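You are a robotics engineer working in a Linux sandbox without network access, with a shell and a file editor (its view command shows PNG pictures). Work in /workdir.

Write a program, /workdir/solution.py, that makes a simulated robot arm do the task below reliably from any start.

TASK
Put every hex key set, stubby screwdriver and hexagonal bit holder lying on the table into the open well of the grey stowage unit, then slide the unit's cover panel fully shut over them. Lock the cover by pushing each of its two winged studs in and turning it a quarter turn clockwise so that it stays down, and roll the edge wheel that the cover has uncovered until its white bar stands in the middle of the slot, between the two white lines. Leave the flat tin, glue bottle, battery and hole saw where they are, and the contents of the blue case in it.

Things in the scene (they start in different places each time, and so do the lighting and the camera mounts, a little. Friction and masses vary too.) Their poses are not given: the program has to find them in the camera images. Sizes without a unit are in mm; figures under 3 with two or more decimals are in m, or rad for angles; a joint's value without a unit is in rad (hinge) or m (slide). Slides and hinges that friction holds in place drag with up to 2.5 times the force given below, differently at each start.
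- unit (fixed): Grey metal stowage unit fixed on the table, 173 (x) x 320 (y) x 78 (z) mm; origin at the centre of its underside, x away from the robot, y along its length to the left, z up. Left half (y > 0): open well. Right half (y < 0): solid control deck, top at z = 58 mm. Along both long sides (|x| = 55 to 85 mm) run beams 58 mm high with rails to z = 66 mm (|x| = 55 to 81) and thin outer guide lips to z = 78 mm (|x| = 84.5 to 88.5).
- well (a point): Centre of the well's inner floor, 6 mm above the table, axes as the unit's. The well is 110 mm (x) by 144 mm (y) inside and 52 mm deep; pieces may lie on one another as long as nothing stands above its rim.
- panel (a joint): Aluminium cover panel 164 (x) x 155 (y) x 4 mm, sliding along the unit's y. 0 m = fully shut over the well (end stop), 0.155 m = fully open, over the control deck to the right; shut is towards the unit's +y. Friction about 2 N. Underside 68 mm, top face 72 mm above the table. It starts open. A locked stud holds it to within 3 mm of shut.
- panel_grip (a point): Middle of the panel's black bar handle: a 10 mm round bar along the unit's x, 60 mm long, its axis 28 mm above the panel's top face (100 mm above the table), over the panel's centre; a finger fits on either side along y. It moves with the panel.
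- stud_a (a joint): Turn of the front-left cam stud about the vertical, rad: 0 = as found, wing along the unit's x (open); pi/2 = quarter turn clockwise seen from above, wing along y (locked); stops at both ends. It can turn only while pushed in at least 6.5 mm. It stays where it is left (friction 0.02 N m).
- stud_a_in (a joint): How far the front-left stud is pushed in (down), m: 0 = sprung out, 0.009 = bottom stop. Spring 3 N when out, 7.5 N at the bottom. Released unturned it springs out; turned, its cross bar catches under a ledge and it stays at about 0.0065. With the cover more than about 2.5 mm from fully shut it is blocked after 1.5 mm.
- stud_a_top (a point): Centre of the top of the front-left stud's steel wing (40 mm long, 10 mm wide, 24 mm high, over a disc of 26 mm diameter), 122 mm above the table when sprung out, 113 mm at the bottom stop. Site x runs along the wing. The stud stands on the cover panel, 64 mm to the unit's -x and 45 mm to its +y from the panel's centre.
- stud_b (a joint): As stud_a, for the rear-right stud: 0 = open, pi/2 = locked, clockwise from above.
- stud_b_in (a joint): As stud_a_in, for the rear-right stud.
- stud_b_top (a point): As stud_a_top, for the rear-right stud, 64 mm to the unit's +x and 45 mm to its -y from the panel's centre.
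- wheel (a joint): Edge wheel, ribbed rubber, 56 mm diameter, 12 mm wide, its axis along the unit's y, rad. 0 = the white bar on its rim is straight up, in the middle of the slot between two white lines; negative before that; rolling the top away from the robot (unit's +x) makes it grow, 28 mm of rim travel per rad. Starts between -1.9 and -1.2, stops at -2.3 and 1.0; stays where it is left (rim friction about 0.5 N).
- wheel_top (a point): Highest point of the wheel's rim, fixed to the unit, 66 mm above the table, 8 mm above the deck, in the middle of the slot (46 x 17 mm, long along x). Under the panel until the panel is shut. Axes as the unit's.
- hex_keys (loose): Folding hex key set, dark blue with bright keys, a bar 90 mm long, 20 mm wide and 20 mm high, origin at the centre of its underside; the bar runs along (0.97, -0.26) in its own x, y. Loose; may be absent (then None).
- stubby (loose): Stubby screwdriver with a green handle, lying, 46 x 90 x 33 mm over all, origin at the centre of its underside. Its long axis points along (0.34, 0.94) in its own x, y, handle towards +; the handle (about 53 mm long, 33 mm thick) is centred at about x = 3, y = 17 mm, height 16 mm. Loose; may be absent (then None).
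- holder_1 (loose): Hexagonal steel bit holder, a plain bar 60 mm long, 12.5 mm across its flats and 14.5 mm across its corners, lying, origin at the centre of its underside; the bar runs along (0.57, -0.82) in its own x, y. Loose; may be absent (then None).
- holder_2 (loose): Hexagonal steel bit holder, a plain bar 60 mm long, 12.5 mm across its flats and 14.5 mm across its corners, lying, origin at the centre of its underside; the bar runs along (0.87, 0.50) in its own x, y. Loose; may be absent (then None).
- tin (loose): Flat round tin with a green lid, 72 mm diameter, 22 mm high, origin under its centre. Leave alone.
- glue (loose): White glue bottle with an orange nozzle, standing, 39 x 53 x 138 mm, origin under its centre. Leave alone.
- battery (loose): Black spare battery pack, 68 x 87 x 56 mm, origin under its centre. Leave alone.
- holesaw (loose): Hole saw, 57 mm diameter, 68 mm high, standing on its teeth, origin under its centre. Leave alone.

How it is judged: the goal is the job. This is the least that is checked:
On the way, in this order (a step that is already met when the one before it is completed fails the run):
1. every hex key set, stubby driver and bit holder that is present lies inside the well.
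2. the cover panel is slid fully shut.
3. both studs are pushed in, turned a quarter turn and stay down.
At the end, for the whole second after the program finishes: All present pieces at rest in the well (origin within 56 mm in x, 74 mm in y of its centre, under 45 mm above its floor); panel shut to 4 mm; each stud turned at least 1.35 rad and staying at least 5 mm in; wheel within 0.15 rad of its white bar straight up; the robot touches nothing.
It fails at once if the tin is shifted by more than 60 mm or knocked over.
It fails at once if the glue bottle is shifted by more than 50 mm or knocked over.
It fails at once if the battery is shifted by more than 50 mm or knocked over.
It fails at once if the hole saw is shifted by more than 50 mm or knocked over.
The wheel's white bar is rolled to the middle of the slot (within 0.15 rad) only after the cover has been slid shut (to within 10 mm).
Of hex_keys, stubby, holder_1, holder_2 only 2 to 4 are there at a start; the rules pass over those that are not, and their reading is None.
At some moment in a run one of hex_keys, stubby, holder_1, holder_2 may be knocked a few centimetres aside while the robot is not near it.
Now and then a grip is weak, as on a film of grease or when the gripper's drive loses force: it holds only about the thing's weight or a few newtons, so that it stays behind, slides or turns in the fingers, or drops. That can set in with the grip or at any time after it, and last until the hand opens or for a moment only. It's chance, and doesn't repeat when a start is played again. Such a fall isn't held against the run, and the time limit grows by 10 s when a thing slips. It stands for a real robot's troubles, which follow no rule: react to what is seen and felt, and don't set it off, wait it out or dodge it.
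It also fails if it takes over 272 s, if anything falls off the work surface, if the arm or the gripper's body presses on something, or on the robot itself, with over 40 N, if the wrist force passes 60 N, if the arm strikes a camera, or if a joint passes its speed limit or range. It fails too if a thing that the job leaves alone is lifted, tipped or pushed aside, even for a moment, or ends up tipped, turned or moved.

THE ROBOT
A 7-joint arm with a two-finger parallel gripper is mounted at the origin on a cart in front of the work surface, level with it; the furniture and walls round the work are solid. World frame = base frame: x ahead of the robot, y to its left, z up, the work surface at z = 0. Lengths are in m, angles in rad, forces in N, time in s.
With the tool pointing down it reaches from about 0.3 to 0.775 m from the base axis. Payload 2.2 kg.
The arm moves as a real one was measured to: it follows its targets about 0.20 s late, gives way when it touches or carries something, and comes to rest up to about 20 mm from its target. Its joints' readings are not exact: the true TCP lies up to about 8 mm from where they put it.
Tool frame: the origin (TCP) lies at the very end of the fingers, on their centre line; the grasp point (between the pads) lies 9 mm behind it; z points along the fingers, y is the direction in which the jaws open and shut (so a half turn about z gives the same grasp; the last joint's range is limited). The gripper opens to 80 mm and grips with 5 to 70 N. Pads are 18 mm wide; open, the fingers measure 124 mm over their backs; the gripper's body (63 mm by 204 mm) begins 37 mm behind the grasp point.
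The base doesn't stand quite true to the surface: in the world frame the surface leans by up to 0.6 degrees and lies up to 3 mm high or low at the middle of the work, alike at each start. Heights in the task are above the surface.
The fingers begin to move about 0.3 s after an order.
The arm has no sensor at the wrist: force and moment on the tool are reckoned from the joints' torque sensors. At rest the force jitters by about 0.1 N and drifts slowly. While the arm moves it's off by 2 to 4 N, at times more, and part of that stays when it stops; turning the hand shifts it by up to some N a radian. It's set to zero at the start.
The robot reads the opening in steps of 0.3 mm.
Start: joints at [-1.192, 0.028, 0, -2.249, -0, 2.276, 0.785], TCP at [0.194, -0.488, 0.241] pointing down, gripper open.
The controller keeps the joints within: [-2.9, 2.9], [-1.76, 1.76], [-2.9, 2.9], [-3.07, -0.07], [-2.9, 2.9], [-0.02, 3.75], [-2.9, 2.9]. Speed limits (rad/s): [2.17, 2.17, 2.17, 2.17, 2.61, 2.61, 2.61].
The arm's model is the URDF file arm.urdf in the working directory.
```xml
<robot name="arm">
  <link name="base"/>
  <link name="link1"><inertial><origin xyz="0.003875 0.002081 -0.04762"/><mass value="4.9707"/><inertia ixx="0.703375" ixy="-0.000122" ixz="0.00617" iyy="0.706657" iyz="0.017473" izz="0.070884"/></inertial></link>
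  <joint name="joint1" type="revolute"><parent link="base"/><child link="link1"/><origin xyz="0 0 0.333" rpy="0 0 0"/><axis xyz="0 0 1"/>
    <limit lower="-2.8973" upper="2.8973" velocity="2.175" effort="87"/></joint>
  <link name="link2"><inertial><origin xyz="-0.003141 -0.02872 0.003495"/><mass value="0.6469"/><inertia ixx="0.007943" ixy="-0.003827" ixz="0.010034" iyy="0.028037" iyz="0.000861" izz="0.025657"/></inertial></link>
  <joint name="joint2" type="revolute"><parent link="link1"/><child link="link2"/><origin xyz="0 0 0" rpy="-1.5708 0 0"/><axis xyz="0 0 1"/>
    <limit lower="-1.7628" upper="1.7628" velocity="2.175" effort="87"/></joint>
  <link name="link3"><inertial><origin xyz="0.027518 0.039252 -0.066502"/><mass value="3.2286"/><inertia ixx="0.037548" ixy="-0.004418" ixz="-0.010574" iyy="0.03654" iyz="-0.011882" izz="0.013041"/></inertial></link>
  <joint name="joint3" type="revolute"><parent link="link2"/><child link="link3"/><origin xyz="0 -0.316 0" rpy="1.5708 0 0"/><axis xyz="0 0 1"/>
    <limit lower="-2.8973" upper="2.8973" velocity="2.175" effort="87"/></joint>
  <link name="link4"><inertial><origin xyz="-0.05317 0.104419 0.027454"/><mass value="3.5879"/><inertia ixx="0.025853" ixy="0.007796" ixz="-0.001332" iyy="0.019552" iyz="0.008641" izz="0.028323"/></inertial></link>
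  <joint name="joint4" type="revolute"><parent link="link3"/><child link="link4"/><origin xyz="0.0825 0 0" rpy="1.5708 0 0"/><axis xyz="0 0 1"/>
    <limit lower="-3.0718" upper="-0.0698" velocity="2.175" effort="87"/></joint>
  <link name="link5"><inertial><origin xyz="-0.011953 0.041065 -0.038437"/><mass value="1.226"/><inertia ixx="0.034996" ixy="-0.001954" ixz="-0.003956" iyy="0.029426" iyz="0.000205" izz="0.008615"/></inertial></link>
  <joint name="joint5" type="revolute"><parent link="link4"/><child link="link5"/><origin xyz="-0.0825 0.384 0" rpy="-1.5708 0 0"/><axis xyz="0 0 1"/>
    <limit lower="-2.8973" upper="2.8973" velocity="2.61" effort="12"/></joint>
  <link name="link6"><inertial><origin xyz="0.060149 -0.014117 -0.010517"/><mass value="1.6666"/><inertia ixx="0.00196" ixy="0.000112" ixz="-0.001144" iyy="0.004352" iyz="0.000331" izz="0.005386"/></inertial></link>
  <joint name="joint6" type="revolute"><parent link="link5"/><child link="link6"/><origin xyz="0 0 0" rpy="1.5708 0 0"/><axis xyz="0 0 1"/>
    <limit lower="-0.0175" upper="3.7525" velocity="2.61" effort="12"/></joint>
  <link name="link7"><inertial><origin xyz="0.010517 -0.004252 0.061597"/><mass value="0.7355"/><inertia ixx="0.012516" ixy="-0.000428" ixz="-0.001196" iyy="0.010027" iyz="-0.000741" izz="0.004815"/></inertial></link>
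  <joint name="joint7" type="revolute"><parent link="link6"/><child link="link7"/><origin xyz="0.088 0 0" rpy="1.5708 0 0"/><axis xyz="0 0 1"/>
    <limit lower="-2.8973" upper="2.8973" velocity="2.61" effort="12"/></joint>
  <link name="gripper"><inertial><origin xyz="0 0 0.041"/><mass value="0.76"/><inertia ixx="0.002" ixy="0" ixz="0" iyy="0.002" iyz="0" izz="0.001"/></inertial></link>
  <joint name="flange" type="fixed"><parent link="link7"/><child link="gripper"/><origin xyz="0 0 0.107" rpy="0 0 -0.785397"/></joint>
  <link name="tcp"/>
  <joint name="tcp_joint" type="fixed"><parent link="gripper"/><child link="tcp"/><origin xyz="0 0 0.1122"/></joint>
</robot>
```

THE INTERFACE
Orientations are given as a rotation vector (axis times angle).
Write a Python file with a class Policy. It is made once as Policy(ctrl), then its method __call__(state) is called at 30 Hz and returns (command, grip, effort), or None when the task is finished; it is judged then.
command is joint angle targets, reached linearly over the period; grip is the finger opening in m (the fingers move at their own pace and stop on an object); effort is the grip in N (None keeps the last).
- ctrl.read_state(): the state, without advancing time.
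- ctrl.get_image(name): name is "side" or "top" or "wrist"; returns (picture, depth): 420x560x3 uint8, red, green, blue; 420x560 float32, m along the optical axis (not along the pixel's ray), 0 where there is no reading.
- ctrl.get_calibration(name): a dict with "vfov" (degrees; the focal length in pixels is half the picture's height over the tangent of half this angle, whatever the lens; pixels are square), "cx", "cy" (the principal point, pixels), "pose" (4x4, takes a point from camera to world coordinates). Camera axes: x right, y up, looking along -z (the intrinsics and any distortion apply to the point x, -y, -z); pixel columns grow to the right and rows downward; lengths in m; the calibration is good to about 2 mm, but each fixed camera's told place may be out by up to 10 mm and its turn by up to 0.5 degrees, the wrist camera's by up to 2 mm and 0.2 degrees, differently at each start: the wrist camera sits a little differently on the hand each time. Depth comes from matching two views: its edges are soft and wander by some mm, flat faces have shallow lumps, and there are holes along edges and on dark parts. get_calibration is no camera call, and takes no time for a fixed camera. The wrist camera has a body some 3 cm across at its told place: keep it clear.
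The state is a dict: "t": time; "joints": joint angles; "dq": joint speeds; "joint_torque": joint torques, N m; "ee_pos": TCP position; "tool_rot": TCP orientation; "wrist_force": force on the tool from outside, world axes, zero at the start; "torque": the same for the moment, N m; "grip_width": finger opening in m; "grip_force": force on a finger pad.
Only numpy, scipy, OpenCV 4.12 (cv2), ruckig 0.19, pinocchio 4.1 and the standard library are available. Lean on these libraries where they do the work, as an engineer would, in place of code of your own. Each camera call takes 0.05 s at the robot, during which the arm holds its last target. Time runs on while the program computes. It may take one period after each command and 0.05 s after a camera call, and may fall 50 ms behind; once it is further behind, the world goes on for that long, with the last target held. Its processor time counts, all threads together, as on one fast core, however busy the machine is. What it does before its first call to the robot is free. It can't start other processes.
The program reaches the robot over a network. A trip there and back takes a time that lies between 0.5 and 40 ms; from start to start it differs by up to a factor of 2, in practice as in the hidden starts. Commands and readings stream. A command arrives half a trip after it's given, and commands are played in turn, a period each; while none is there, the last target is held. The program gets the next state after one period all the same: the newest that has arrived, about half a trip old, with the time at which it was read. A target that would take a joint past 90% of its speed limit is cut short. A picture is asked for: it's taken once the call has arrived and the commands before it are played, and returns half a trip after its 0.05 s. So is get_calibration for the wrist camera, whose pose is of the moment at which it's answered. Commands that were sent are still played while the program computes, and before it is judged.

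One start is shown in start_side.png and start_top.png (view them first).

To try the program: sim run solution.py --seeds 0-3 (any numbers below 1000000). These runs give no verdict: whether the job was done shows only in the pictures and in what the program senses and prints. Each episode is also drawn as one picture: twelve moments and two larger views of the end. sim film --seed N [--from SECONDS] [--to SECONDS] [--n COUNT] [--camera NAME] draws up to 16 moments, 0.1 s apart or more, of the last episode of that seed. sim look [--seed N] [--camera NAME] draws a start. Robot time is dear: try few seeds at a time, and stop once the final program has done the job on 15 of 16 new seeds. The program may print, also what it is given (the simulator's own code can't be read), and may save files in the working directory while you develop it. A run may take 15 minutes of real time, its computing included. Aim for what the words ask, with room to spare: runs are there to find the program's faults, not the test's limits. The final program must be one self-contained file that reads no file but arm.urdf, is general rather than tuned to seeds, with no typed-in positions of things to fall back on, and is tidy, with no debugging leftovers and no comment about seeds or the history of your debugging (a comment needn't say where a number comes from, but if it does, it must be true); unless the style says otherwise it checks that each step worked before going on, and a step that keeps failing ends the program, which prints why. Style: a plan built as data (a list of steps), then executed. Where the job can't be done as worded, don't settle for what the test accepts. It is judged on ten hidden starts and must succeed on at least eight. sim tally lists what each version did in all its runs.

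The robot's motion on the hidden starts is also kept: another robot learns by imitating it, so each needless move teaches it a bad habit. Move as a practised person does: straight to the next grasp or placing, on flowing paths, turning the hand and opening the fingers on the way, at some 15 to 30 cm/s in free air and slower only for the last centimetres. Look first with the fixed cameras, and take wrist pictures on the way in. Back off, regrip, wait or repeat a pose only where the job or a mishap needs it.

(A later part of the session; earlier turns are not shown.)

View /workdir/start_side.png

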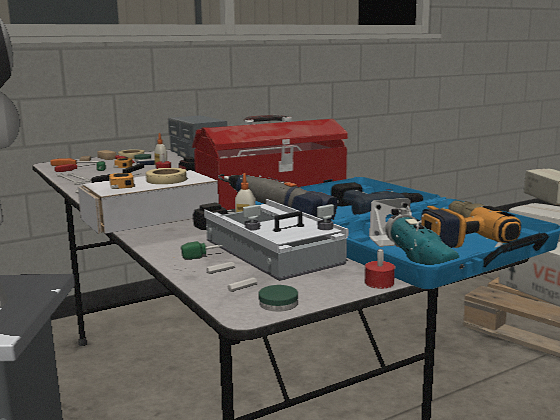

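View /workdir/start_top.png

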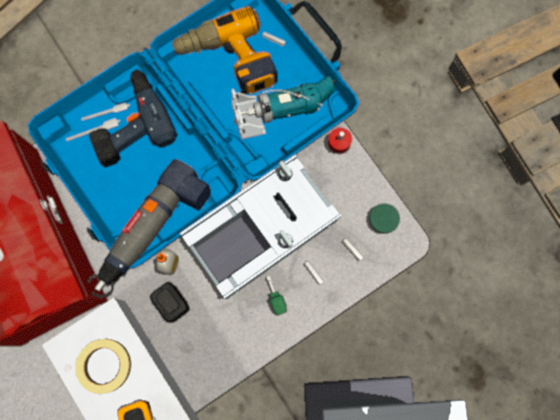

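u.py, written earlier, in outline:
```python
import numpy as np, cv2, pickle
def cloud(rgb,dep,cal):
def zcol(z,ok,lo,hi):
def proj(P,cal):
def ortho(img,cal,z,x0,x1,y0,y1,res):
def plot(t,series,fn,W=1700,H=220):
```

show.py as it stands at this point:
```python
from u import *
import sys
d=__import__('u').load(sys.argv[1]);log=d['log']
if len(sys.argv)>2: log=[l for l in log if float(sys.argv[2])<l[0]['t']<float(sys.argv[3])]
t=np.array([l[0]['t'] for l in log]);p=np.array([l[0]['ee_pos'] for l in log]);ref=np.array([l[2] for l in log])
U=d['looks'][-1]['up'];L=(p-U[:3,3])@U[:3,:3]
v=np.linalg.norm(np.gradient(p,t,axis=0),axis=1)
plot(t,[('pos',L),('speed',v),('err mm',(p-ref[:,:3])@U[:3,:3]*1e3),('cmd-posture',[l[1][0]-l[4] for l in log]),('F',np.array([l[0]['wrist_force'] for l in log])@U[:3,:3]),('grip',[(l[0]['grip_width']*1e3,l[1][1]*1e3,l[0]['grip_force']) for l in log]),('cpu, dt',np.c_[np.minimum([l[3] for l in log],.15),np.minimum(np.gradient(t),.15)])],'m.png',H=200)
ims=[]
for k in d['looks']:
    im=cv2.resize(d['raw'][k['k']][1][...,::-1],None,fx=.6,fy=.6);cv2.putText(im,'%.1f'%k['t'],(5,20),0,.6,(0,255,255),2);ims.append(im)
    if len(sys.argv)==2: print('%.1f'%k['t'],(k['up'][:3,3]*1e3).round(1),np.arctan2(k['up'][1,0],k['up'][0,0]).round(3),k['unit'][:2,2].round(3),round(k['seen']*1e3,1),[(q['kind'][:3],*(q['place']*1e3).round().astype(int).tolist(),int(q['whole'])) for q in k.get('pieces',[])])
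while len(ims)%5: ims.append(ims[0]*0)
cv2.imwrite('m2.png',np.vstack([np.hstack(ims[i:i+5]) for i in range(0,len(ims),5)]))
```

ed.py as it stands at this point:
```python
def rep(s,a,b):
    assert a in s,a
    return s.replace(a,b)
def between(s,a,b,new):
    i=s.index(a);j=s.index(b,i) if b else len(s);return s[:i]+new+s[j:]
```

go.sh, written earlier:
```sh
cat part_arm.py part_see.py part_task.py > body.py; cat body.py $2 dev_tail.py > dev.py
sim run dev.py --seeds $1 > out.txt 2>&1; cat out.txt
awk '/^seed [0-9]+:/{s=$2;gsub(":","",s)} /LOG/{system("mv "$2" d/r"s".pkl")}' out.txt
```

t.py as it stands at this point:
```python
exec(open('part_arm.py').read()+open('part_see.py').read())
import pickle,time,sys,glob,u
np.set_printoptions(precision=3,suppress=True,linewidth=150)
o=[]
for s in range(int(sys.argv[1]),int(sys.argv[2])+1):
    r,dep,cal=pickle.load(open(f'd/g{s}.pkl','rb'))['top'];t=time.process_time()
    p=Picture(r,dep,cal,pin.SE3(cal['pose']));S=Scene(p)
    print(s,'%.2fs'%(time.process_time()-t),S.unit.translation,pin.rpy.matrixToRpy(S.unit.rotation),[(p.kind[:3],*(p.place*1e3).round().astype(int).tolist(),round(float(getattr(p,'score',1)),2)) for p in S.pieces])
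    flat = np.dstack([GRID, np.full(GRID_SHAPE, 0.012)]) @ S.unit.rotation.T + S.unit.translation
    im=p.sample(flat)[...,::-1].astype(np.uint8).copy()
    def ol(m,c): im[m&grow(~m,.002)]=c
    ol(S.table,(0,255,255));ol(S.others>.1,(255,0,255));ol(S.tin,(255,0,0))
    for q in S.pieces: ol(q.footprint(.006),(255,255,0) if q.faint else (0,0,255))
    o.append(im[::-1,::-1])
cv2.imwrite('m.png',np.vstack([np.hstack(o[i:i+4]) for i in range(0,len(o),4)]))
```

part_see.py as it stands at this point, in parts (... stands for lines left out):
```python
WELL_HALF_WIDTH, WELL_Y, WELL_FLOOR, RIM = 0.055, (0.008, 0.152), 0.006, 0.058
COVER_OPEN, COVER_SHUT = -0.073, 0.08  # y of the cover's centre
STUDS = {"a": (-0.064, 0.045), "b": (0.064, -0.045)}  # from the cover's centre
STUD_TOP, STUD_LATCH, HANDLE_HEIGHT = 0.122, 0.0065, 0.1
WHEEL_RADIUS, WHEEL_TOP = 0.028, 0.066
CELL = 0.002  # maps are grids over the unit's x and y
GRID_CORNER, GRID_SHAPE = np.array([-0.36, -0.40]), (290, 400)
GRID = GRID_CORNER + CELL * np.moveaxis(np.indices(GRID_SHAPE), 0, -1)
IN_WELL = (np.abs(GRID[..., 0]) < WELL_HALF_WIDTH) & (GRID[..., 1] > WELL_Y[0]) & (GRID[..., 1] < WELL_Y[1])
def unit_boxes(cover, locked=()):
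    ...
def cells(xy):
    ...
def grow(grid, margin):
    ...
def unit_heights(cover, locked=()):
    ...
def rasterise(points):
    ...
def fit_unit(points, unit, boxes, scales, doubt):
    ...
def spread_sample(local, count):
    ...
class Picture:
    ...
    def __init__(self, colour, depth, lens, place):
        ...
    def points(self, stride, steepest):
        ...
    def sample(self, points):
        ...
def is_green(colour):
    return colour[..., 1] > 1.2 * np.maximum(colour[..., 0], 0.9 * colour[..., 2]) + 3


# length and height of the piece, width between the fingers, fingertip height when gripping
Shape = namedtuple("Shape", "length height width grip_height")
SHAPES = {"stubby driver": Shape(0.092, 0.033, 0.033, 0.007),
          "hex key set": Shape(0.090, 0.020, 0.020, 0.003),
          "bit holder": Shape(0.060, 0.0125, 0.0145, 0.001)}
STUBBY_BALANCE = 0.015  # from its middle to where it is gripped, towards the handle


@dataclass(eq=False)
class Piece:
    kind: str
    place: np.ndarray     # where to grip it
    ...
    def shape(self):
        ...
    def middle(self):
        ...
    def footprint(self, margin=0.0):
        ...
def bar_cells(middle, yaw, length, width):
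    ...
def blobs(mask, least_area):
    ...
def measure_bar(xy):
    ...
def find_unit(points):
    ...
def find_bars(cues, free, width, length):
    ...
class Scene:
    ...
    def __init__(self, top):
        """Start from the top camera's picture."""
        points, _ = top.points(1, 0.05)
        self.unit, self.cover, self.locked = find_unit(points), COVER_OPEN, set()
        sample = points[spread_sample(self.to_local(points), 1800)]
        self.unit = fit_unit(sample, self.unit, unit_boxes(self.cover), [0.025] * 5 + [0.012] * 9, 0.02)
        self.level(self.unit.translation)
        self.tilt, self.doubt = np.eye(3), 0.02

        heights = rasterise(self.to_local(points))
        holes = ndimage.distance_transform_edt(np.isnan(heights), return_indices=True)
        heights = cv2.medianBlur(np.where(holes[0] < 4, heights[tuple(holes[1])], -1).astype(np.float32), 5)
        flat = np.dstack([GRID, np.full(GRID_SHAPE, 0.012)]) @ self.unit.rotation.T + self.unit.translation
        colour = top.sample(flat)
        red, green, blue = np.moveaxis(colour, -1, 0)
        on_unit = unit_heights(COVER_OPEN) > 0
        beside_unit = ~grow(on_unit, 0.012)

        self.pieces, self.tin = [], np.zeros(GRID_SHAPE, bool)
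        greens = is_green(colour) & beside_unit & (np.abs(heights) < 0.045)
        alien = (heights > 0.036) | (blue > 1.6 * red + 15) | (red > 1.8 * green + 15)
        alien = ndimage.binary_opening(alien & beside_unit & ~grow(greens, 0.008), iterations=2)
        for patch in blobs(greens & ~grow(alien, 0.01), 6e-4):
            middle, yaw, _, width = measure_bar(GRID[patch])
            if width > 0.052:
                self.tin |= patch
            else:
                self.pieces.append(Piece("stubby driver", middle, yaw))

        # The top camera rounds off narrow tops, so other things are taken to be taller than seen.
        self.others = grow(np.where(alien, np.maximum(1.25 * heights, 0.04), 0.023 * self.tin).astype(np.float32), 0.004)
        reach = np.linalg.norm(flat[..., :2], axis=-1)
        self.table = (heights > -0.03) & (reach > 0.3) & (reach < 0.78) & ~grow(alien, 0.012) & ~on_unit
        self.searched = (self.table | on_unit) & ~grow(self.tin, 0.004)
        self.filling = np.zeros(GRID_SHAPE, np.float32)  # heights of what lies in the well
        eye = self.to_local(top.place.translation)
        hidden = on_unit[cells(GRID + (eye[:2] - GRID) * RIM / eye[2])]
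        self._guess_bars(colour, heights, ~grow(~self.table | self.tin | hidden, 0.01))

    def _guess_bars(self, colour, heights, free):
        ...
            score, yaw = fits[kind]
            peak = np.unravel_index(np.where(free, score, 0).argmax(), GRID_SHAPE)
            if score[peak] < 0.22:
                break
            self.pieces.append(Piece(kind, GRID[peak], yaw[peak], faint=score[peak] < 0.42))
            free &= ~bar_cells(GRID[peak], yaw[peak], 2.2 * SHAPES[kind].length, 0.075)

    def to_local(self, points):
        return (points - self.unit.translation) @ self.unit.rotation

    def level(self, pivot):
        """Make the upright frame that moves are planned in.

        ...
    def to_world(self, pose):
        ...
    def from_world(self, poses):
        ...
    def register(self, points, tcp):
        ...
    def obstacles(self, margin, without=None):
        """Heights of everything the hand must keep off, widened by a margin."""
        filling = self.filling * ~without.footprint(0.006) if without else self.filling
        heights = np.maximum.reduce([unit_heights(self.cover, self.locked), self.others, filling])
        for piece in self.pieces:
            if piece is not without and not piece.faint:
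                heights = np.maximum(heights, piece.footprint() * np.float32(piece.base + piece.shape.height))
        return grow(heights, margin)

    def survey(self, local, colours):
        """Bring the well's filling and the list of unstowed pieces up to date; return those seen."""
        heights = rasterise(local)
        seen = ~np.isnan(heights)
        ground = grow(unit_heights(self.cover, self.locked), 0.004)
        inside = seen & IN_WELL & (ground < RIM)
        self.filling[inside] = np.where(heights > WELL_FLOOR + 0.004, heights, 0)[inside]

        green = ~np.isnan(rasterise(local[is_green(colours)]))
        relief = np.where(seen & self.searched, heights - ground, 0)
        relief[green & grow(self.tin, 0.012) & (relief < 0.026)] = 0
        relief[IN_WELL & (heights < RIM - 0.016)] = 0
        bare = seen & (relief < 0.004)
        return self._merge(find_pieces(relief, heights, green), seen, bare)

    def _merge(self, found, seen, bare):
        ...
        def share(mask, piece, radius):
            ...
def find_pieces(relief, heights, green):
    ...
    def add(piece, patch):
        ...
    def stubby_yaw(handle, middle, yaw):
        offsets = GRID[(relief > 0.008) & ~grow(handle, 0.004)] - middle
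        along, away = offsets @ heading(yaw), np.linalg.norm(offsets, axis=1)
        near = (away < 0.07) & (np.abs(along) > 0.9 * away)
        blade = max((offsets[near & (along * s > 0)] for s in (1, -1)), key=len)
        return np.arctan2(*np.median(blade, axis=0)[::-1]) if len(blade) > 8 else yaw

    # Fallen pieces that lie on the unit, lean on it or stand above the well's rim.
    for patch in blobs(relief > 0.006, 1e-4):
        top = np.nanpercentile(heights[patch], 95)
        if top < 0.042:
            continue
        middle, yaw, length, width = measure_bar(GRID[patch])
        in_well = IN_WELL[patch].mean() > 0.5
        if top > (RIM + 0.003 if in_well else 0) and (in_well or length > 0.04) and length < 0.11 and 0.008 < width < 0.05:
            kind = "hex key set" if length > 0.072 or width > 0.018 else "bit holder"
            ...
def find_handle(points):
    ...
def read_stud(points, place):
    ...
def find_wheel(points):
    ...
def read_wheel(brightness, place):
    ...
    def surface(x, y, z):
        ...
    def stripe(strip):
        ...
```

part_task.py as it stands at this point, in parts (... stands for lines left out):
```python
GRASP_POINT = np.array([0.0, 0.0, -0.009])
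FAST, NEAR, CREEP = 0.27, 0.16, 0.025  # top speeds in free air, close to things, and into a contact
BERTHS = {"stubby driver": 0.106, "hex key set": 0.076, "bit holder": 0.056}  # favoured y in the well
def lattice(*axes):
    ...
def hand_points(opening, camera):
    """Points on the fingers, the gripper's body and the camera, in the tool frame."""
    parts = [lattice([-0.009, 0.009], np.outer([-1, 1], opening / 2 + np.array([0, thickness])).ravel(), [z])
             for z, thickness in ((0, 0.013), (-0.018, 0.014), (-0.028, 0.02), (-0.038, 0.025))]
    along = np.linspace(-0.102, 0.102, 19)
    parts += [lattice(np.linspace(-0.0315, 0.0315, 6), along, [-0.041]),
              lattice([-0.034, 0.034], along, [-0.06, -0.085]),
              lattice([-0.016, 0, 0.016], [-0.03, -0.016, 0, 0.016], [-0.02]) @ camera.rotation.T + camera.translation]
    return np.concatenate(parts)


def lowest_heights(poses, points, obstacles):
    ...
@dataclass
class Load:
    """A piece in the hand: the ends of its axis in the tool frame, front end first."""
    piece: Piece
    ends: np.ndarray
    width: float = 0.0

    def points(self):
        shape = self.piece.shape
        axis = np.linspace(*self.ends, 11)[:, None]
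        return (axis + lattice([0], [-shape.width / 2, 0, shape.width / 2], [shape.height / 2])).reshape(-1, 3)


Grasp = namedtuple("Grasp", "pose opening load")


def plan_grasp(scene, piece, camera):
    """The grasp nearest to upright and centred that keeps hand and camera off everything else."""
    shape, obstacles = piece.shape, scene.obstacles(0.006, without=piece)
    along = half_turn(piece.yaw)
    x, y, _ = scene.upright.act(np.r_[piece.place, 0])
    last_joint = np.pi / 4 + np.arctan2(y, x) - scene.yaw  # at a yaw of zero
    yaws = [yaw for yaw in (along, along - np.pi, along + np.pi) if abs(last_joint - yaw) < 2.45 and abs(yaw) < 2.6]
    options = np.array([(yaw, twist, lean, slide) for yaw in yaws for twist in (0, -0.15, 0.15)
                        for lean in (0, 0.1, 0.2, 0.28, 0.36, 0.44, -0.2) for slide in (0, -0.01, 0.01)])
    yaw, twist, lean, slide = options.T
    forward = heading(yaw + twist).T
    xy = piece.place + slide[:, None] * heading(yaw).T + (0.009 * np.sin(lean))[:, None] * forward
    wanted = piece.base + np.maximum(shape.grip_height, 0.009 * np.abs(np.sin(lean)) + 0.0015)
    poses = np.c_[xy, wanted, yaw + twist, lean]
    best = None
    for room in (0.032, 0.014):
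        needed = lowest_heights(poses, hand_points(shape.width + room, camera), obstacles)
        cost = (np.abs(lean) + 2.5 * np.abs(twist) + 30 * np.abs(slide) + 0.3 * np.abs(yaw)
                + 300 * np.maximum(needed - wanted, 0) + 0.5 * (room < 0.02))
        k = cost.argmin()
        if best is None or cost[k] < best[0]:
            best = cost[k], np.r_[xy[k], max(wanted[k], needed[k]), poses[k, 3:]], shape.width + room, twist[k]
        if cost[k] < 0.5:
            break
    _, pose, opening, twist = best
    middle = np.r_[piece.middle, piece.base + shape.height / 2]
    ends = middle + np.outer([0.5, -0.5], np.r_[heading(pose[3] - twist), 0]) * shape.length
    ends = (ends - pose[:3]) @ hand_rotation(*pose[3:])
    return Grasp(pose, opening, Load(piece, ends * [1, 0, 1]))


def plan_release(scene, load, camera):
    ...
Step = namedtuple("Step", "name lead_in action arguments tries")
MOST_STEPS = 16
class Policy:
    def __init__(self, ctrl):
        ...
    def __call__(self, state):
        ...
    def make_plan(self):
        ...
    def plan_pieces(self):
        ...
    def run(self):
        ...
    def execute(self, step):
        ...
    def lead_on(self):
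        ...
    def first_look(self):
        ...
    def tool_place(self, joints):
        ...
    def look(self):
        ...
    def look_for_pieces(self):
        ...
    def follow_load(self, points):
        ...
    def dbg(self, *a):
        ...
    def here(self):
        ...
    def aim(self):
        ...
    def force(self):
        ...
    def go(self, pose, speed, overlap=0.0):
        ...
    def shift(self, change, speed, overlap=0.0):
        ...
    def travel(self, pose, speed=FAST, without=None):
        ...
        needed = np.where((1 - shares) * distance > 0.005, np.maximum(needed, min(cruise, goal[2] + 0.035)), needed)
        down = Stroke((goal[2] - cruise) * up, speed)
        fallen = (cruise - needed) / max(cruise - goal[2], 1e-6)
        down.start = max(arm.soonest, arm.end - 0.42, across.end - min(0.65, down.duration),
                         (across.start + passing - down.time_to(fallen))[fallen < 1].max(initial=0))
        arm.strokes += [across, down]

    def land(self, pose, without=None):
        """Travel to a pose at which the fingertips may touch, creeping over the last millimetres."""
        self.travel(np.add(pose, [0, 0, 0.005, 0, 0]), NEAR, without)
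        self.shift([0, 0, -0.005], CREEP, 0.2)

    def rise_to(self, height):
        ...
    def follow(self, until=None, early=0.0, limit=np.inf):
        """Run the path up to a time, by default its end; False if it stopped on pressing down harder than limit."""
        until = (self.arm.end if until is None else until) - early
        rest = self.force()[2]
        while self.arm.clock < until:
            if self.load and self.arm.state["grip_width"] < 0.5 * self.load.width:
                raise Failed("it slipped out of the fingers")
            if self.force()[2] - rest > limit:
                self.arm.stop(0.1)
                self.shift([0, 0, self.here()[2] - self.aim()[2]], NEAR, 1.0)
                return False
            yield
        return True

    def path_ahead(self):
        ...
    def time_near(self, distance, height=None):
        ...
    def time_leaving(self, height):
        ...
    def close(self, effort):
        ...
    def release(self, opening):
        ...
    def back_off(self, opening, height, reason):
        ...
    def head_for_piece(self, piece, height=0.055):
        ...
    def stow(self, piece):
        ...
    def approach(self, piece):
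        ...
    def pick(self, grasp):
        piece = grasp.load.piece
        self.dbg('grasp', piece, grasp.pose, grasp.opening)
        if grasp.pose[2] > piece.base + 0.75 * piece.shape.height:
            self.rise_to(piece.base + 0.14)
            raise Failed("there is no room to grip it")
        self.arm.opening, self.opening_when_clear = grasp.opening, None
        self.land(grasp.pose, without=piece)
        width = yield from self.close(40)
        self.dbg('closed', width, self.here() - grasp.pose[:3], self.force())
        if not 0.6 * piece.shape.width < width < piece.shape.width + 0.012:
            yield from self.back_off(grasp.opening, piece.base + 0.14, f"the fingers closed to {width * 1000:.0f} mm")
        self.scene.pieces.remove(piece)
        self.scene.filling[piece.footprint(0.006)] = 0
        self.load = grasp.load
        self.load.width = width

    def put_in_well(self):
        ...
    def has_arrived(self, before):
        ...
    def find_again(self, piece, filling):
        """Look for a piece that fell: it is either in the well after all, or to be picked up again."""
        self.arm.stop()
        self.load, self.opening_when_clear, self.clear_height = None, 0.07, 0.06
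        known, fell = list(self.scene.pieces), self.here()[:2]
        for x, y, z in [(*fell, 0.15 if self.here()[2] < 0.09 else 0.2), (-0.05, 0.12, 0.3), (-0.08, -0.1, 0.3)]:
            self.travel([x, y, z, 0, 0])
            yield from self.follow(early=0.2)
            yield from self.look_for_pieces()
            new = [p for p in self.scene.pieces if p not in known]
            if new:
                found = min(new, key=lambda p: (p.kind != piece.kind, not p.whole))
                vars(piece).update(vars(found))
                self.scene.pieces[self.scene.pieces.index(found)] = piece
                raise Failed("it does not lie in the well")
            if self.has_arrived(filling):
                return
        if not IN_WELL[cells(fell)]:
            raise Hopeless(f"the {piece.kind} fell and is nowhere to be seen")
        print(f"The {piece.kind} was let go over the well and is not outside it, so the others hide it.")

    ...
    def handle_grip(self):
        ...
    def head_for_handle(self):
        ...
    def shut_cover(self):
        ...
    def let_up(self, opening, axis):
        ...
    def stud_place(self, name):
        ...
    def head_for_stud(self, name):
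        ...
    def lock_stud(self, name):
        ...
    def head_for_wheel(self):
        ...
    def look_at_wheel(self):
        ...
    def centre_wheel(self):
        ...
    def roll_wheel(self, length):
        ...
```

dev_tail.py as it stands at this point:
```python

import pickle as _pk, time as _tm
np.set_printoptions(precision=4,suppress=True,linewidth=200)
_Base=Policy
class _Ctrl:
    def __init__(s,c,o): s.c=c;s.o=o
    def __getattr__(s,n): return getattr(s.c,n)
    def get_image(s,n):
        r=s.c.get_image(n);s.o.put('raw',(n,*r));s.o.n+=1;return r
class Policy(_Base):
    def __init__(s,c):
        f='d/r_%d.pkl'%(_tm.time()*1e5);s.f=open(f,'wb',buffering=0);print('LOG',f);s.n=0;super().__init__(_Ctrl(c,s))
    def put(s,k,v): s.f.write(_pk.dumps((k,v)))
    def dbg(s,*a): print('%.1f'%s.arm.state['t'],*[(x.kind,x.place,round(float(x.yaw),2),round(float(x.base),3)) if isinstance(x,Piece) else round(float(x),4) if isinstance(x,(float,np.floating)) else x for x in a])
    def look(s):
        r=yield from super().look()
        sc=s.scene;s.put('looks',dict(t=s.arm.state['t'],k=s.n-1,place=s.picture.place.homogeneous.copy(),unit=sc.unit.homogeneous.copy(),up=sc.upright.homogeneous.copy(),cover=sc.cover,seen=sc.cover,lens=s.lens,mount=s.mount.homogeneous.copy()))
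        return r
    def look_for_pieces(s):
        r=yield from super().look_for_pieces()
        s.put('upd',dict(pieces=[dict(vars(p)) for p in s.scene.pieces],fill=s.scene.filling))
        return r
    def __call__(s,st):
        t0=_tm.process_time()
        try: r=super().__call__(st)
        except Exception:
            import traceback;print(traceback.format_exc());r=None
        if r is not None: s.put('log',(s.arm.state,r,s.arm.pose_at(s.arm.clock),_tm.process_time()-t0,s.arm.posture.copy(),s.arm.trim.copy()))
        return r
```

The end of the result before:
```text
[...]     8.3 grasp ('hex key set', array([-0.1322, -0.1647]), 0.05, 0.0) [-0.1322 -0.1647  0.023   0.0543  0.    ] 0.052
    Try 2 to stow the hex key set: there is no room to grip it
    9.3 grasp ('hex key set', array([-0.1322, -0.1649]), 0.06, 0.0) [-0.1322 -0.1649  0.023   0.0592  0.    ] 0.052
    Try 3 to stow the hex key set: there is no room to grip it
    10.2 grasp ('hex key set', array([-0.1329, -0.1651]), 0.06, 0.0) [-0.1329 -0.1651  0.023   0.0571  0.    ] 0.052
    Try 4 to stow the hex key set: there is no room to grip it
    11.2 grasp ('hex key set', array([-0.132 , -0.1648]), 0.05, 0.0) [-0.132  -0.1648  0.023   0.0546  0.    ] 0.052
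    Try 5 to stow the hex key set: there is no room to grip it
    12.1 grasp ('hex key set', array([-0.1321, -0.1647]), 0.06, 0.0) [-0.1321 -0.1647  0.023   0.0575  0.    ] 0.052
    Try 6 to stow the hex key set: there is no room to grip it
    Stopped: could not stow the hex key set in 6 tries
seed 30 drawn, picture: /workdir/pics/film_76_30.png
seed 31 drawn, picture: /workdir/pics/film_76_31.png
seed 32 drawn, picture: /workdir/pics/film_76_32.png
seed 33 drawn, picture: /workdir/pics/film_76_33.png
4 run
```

```bash
cd /workdir; cat > pk.py <<'E'
from u import *
import sys
ims=[]
for a in sys.argv[1:]:
    s,t=a.split(':');d=load(s);k=min(d['looks'],key=lambda k:abs(k['t']-float(t)));im=d['raw'][k['k']][1][...,::-1].copy();cv2.putText(im,a,(5,20),0,.6,(0,255,255),2);ims.append(im)
while len(ims)%3: ims.append(ims[0]*0)
cv2.imwrite('m.png',np.vstack([np.hstack(ims[i:i+3]) for i in range(0,len(ims),3)]))
E
python3 pk.py 30:10.8 30:12 31:14.1 32:17.2 32:18.3 32:22.7 33:7.5 33:8.3 31:23; python3 show.py 32 | sed -n 8,14p
```

```bash
cd /workdir; python3 pk.py 30:10.8 30:12 31:14.1 32:17.2 32:18.3 32:22.7 33:7.5 33:8.3 31:23; cp m.png m3.png
```

View /workdir/m3.png

```text
17.2 [5.614e+02 2.846e+02 3.000e-01] 0.536 [-0.019  0.011] -73.0 []
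18.3 [ 5.615e+02  2.832e+02 -5.000e-01] 0.534 [-0.023  0.017] -73.0 []
19.3 [561.7 281.2  -1.1] 0.534 [-0.027  0.017] -73.0 [('bit', 20, 247, 1), ('bit', -120, 94, 0)]
21.2 [559.6 283.4  -0.6] 0.534 [-0.026  0.013] -73.0 [('bit', 20, 247, 1), ('bit', -120, 94, 0)]
22.7 [558.4 283.1  -0.6] 0.539 [-0.027  0.011] -73.0 [('bit', 23, 258, 1), ('bit', -120, 94, 0)]
24.2 [559.4 283.7  -1.5] 0.533 [-0.02   0.014] -73.0 [('bit', 23, 258, 1), ('bit', -120, 94, 0)]
25.8 [557.1 282.7  -0.7] 0.533 [-0.027  0.012] -73.0 [('bit', 20, 253, 1), ('bit', -120, 94, 0)]
```

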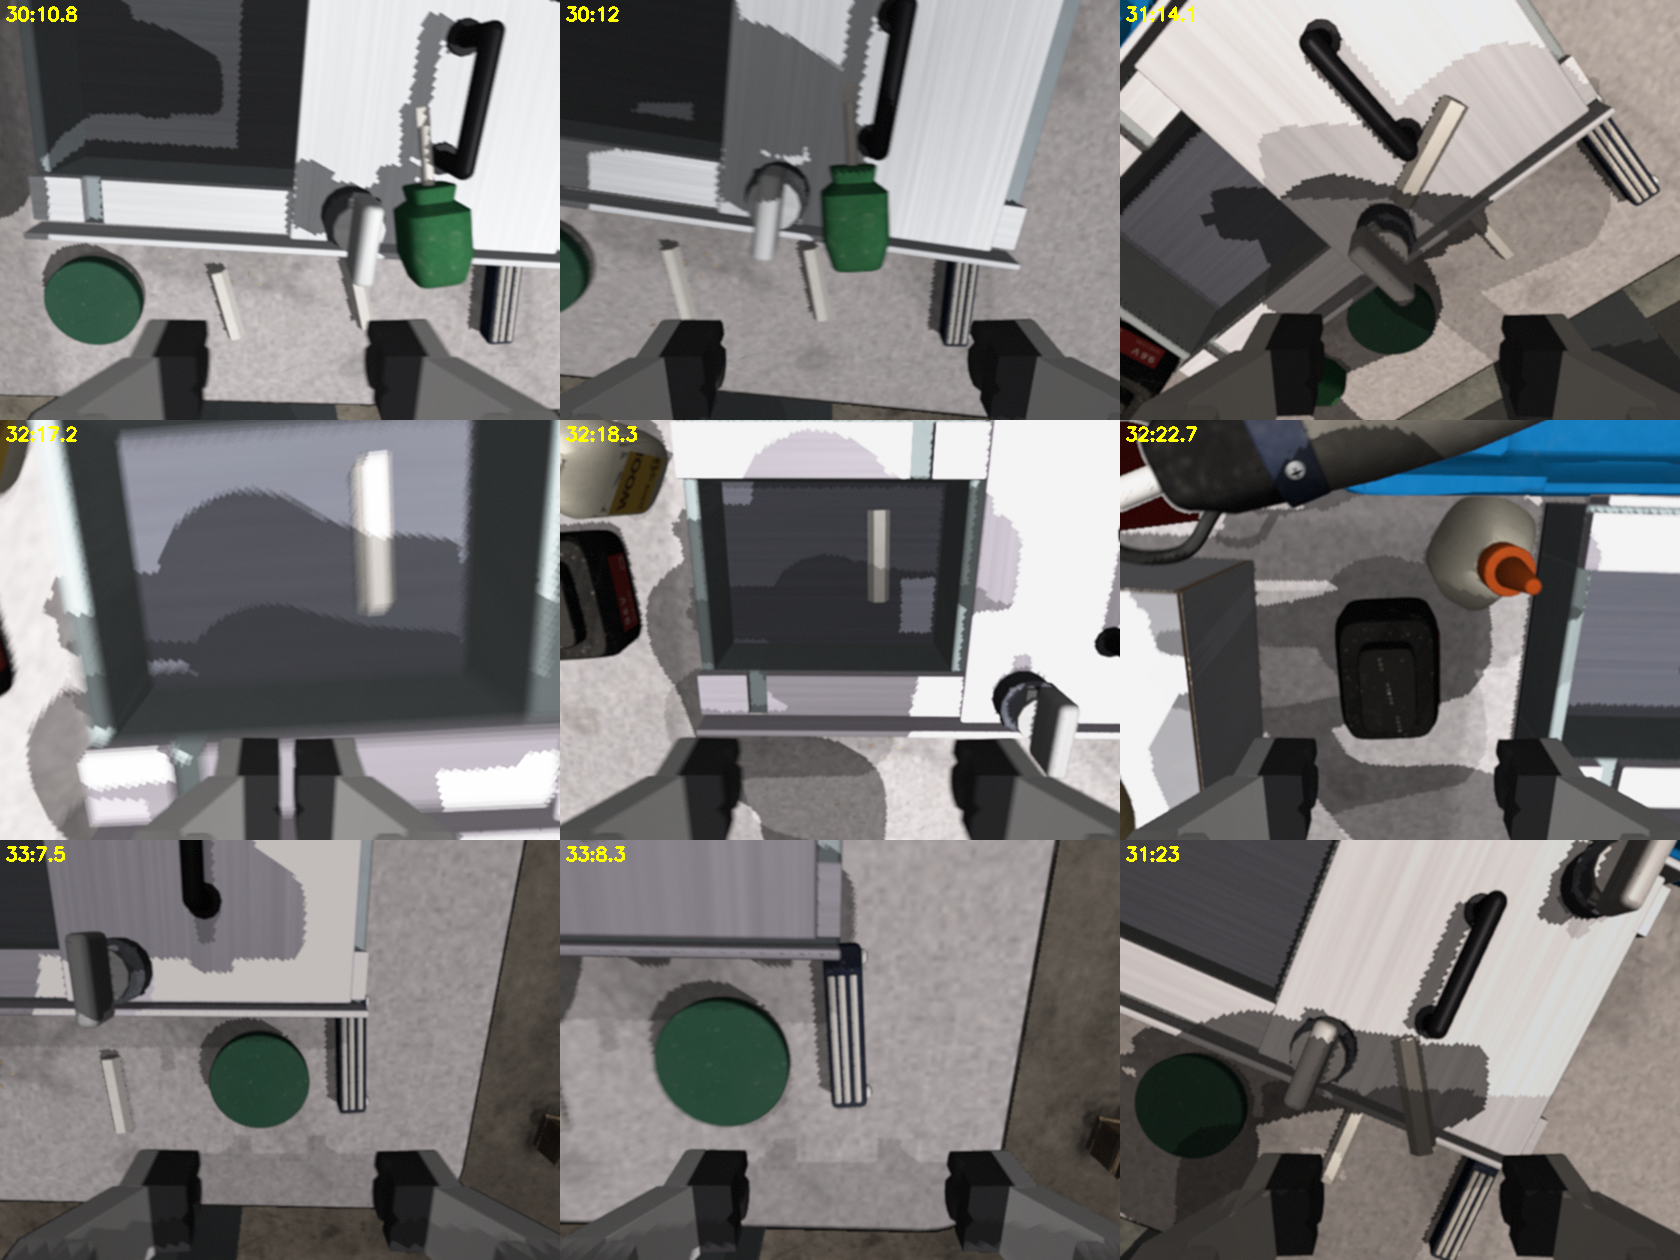

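```bash
cd /workdir; python3 - <<'E'
from ed import *
s=open('part_see.py').read()
s=rep(s,"self.pieces, self.tin = [], np.zeros(GRID_SHAPE, bool)","self.pieces, self.tin = [], np.full(2, np.inf)")
s=rep(s,"self.tin |= patch","self.tin = middle")
s=between(s,"        self.others = grow(","        eye =",'''        self.others = grow((alien * np.maximum(1.25 * heights, 0.04)).astype(np.float32), 0.004)
        reach = np.linalg.norm(flat[..., :2], axis=-1)
        table = (heights > -0.03) & (reach > 0.3) & (reach < 0.78) & ~grow(alien, 0.025) & ~on_unit
        self.searched = table | on_unit
        self.filling = np.zeros(GRID_SHAPE, np.float32)  # heights of what lies in the well
''')
s=rep(s,"~grow(~self.table | self.tin | hidden, 0.01)","~grow(~table | self.tin_cells() | hidden, 0.01)")
s=rep(s,"    def to_local(","""    def tin_cells(self, margin=0.0):
        return (GRID[..., 0] - self.tin[0]) ** 2 + (GRID[..., 1] - self.tin[1]) ** 2 < (TIN_RADIUS + margin) ** 2

    def to_local(""")
s=rep(s,"self.others, filling])","self.others, filling,\n                                     self.tin_cells() * np.float32(TIN_HEIGHT)])")
s=rep(s,"        relief[green & grow(self.tin, 0.012) & (relief < 0.026)] = 0\n","""        lid = green & self.tin_cells(0.02) & (np.abs(heights - TIN_HEIGHT) < 0.003)
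        lid = cv2.morphologyEx(lid.astype(np.uint8), cv2.MORPH_CLOSE, np.ones((3, 3), np.uint8))
        lid = cv2.morphologyEx(lid, cv2.MORPH_OPEN, np.ones((5, 5), np.uint8)) > 0
        if lid.sum() * CELL ** 2 > 0.85 * np.pi * TIN_RADIUS ** 2:
            self.tin = GRID[lid].mean(0)
        relief[self.tin_cells(0.002) | (green & self.tin_cells(0.02) & (relief < TIN_HEIGHT + 0.003))] = 0
""")
s=rep(s,"STUBBY_BALANCE =","TIN_RADIUS, TIN_HEIGHT = 0.036, 0.022\nSTUBBY_BALANCE =")
s=rep(s,"        if top > (RIM + 0.003 if in_well else 0) and (in_well or length > 0.04) and length < 0.11 and 0.008 < width < 0.05:\n","""        astray = top > RIM + 0.003 if in_well else length > 0.04 and np.all(np.abs(middle) < [0.14, 0.2])
        if astray and length < 0.11 and 0.008 < width < 0.05:
""")
open('part_see.py','w').write(s)

s=open('part_task.py').read()
s=rep(s,"lattice([-0.009, 0.009], np.outer","lattice([-0.009, 0, 0.009], np.outer")
s=between(s,"Grasp = namedtuple","    middle = np.r_[piece.middle",'''Grasp = namedtuple("Grasp", "pose opening speed load")

# Ever tighter ways to grip: the margin kept from other things, the jaws' spare opening, the speed, and
# how far the hand may be twisted, slid along the piece (in lengths of it) and set off to its side.
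Fit = namedtuple("Fit", "margin room speed twists slides offsets")
FITS = (Fit(0.006, 0.032, NEAR, (0, 0.15), (0, 0.14), (0,)),
        Fit(0.004, 0.016, 0.08, (0, 0.15, 0.3), (0, 0.14, 0.26), (0,)),
        Fit(0.002, 0.012, 0.04, (0, 0.15, 0.3), (0, 0.14, 0.26, 0.36), (0, 0.003)))
LEANS = (0, 0.1, 0.2, 0.28, 0.36, 0.44, -0.2)


def plan_grasp(scene, piece, camera):
    """The roomiest, most upright and centred grasp that keeps hand and camera off everything else."""
    shape, along = piece.shape, half_turn(piece.yaw)
    x, y, _ = scene.upright.act(np.r_[piece.place, 0])
    last_joint = np.pi / 4 + np.arctan2(y, x) - scene.yaw  # at a yaw of zero
    yaws = [yaw for yaw in (along, along - np.pi, along + np.pi) if abs(last_joint - yaw) < 2.45 and abs(yaw) < 2.2]
    grip_length = STUBBY_HANDLE if piece.kind == "stubby driver" else shape.length
    choices = []
    for fit in FITS:
        either_way = (np.union1d(values, np.negative(values)) for values in (fit.twists, fit.slides, fit.offsets))
        yaw, lean, twist, slide, offset = (a.ravel() for a in np.meshgrid(yaws, LEANS, *either_way))
        xy = piece.place + (grip_length * slide * heading(yaw) + offset * heading(yaw + np.pi / 2)
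                            + 0.009 * np.sin(lean) * heading(yaw + twist)).T
        wanted = piece.base + np.maximum(shape.grip_height, 0.009 * np.abs(np.sin(lean)) + 0.0015)
        poses = np.c_[xy, wanted, yaw + twist, lean]
        needed = lowest_heights(poses, hand_points(shape.width + fit.room, camera), scene.obstacles(fit.margin, piece))
        poses[:, 2] = np.maximum(wanted, needed)
        too_high = poses[:, 2] - wanted
        cost = (np.abs(lean) + 2.5 * np.abs(twist) + 2.2 * np.abs(slide) + 50 * np.abs(offset)
                + 0.3 * np.abs(yaw) + 300 * too_high)
        k = cost.argmin()
        choices.append((too_high[k], poses[k], twist[k], fit))
        if too_high[k] < 0.002:
            break
    _, pose, twist, fit = min(choices, key=lambda choice: choice[0])
''')
s=rep(s,"return Grasp(pose, opening, Load","return Grasp(pose, shape.width + fit.room, fit.speed, Load")
s=rep(s,"def land(self, pose, without=None):","def land(self, pose, speed=NEAR, without=None):")
s=rep(s,"[0, 0, 0.005, 0, 0]), NEAR, without)","[0, 0, 0.005, 0, 0]), speed, without)")
s=rep(s,"self.land(grasp.pose, without=piece)","self.land(grasp.pose, grasp.speed, piece)")
s=rep(s,"""            if self.load and self.arm.state["grip_width"] < 0.5 * self.load.width:
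""","""            if self.load and self.load.has_gone(self.arm.state):
""")
s=rep(s,"""    def points(self):
        shape = self.piece.shape
""","""    def has_gone(self, state):
        closed_by = self.width - state["grip_width"]
        return closed_by > 0.6 * self.width or (closed_by > 0.003 and state["grip_force"] < 1)

    def points(self):
        shape = self.piece.shape
""")
s=rep(s,"found = min(new, key=lambda p: (p.kind != piece.kind, not p.whole))","found = min(new, key=lambda p: (p.kind != piece.kind, np.linalg.norm(p.place - fell)))")
open('part_task.py','w').write(s)
s=open('part_see.py').read()
s=rep(s,"STUBBY_BALANCE =","STUBBY_HANDLE = 0.053\nSTUBBY_BALANCE =")
open('part_see.py','w').write(s)
s=open('dev_tail.py').read()
s=rep(s,"    def look(s):","""    def first_look(s):
        super().first_look();print('top',[(p.kind[:3],*(p.place*1e3).round().astype(int).tolist(),int(p.faint)) for p in s.scene.pieces])
    def look(s):""")
open('dev_tail.py','w').write(s)
E
sh go.sh 40-47 | grep -vE "load tip|release|turned|on wheel|rolled|LOG|printed|stud . \[|pushed|closed|drawn|handle 0.009|None" | cut -c1-150
```

```text
seed 40: ran (48.97 s, 0.61 s of it while the program computed)
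  peaks (forces smoothed over 0.04 s; joint_speed as a share of its limit): {'wrist_N': 18.75, 'joint_speed': 0.61}
    top [('stu', -181, 146, 0), ('hex', -136, -268, 0), ('bit', -172, 42, 0), ('bit', -168, -58, 0)]
    3.6 grasp ('hex key set', array([-0.1472, -0.261 ]), -0.21, 0.0) [-0.1472 -0.261   0.003  -0.21    0.    ] 0.052
    8.7 new area 1648
    9.5 grasp ('bit holder', array([-0.1607, -0.0558]), -0.14, 0.0) [-0.1589 -0.056   0.0033 -0.14    0.2   ] 0.0465
    13.9 new area 888
    14.6 grasp ('bit holder', array([-0.1635,  0.0453]), -0.18, 0.0) [-0.1617  0.045   0.0033 -0.1809  0.2   ] 0.0465
    19.1 new area 760
    19.9 grasp ('stubby driver', array([-0.1744,  0.1518]), -0.08, 0.0) [-0.1744  0.1518  0.007  -0.0843  0.    ] 0.065
    The stubby driver: it slipped out of the fingers
    Try 1 to stow the stubby driver: it does not lie in the well
    23.0 grasp ('stubby driver', array([-0.175 ,  0.1516]), -0.21, 0.0) [-0.175   0.1516  0.007  -0.2096  0.    ] 0.065
    27.2 new area 2408
    30.6 slid 0.1448 -12.0034
    36.5 stud a 1.5706 0.0064
    42.0 stud b 1.5608 0.0064
    45.3 wheel [-0.0001 -0.0805] -0.1439
    47.6 wheel [ 0.     -0.0813] -0.0006
    Done.
seed 41: ran (35.27 s, 0.91 s of it while the program computed)
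  peaks (forces smoothed over 0.04 s; joint_speed as a share of its limit): {'wrist_N': 21.79, 'joint_speed': 0.62}
    top [('bit', -160, 84, 0), ('hex', -174, -26, 0)]
    4.4 grasp ('hex key set', array([-0.161 , -0.0332]), 0.02, 0.0) [-0.1601 -0.0332  0.0032  0.0185  0.1   ] 0.052
    9.2 new area 1612
    9.8 grasp ('bit holder', array([-0.1544,  0.0794]), -0.17, 0.0) [-0.1526  0.0791  0.0033 -0.1718  0.2   ] 0.0465
    13.9 new area 800
    17.0 slid 0.152 -8.2359
    22.6 stud a 1.5732 0.0063
    28.1 stud b 1.5682 0.0064
    31.4 wheel [ 0.0001 -0.08  ] -0.4692
    33.9 wheel [ 0.0002 -0.0805] 0.0356
    Done.
seed 42: ran (38.46 s, 0.64 s of it while the program computed)
  peaks (forces smoothed over 0.04 s; joint_speed as a share of its limit): {'wrist_N': 18.15, 'joint_speed': 0.61}
    top [('stu', -170, -50, 0), ('bit', -164, 164, 0), ('hex', -152, -256, 0)]
    3.8 grasp ('hex key set', array([-0.165 , -0.2495]), -0.04, 0.0) [-0.165  -0.2495  0.003  -0.0379  0.    ] 0.052
    8.6 new area 1632
    9.5 grasp ('stubby driver', array([-0.169, -0.044]), 0.0, 0.0) [-0.169  -0.044   0.007   0.0003  0.    ] 0.065
    14.1 new area 1644
    14.9 grasp ('bit holder', array([-0.1633,  0.1717]), 0.09, 0.0) [-0.1625  0.1718  0.0024  0.0943  0.1   ] 0.0465
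    19.3 new area 816
    22.5 slid 0.1478 -9.8442
    28.3 stud a 1.5687 0.0064
    33.8 stud b 1.5662 0.0063
    37.1 wheel [ 0.0001 -0.0808] -0.0194
    Done.
seed 43: ran (38.38 s, 1.18 s of it while the program computed)
  peaks (forces smoothed over 0.04 s; joint_speed as a share of its limit): {'wrist_N': 21.6, 'joint_speed': 0.6}
    top [('bit', -144, -200, 0), ('hex', -138, 216, 0)]
    4.6 grasp ('bit holder', array([-0.1486, -0.199 ]), 0.19, 0.0) [-0.1486 -0.199   0.0015  0.1857  0.    ] 0.0465
    9.7 new area 812
    10.4 grasp ('hex key set', array([-0.147 ,  0.2186]), 0.27, 0.0) [-0.1453  0.2191  0.0033  0.2668  0.2   ] 0.052
    14.9 new area 1596
    18.1 slid 0.1503 -7.432
    23.8 stud a 1.5632 0.0064
    29.2 stud b 1.5601 0.0064
    Try 1 to centre the wheel: the white lines are not to be seen
    32.7 wheel [ 0.     -0.0798] 0.1405
    35.0 wheel [ 0.0002 -0.0805] 0.0699
    37.0 wheel [ 0.0002 -0.0808] 0.0509
    Done.
seed 44: ran (34.91 s, 0.44 s of it while the program computed)
  peaks (forces smoothed over 0.04 s; joint_speed as a share of its limit): {'wrist_N': 18.98, 'joint_speed': 0.6}
    top [('bit', -134, -144, 0), ('bit', -130, 68, 0), ('hex', -198, 72, 1)]
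    3.9 grasp ('bit holder', array([-0.1305, -0.1472]), -0.16, 0.0) [-0.1274 -0.1477  0.0047 -0.1628  0.36  ] 0.0465
    9.0 new area 828
    9.7 grasp ('hex key set', array([-0.1511,  0.0633]), -0.03, 0.0) [-0.1502  0.0632  0.0032 -0.0296  0.1   ] 0.052
    14.4 new area 1704
    19.1 slid 0.1549 -8.1428
    24.8 stud a 1.5599 0.0062
    30.3 stud b 1.5587 0.0062
    33.6 wheel [-0.0001 -0.0803] 0.0512
    Done.
seed 45: ran (40.78 s, 0.47 s of it while the program computed)
  peaks (forces smoothed over 0.04 s; joint_speed as a share of its limit): {'wrist_N': 18.64, 'joint_speed': 0.62}
    top [('stu', -170, 60, 0), ('bit', -136, -150, 0), ('bit', -140, -48, 0)]
    4.1 grasp ('bit holder', array([-0.1315, -0.1512]), -0.17, 0.0) [-0.1284 -0.1518  0.0047 -0.1668  0.36  ] 0.0465
    8.8 new area 788
    9.5 grasp ('bit holder', array([-0.142 , -0.0442]), -0.15, 0.0) [-0.1479 -0.0433  0.004  -0.1475  0.28  ] 0.0465
    14.3 new area 832
    14.9 grasp ('stubby driver', array([-0.1689,  0.0606]), -0.1, 0.0) [-0.168   0.0605  0.007  -0.1001  0.1   ] 0.065
    19.2 new area 1588
    22.4 slid 0.1552 -6.2684
    28.3 stud a 1.5827 0.0066
    33.8 stud b 1.5847 0.0065
    37.1 wheel [ 0.0001 -0.0798] -0.1294
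    39.4 wheel [ 0.0002 -0.08  ] -0.0253
    Done.
seed 46: ran (33.11 s, 0.5 s of it while the program computed)
  peaks (forces smoothed over 0.04 s; joint_speed as a share of its limit): {'wrist_N': 19.69, 'joint_speed': 0.59}
    top [('stu', -188, -81, 0), ('hex', -164, -182, 0)]
    3.7 grasp ('hex key set', array([-0.165 , -0.1862]), 0.13, 0.0) [-0.1641 -0.1861  0.003   0.1313  0.1   ] 0.052
    8.4 new area 1608
    9.4 grasp ('stubby driver', array([-0.1809, -0.0838]), -0.23, 0.0) [-0.1809 -0.0838  0.007  -0.2276  0.    ] 0.065
    14.0 new area 1648
    17.3 slid 0.1486 -9.6354
    23.1 stud a 1.5884 0.0067
    28.5 stud b 1.5909 0.0066
    31.8 wheel [ 0.0002 -0.08  ] -0.0195
    Done.
seed 47: ran (35.68 s, 0.67 s of it while the program computed)
  peaks (forces smoothed over 0.04 s; joint_speed as a share of its limit): {'wrist_N': 20.03, 'joint_speed': 0.61}
    top [('hex', -142, 12, 0), ('bit', -144, -92, 0)]
    4.1 grasp ('bit holder', array([-0.147 , -0.0955]), -0.03, 0.0) [-0.1452 -0.0956  0.0033 -0.0347  0.2   ] 0.0465
    9.0 new area 860
    9.8 grasp ('hex key set', array([-0.1524,  0.0081]), 0.31, 0.0) [-0.1507  0.0087  0.0033  0.3053  0.2   ] 0.052
    14.1 new area 1612
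    17.4 slid 0.1463 -7.0898
    23.3 stud a 1.5791 0.0061
    28.7 stud b 1.584 0.0063
    32.0 wheel [-0.0003 -0.0808] 0.2452
    34.3 wheel [ 0.0001 -0.0808] 0.041
    Done.
8 run
```

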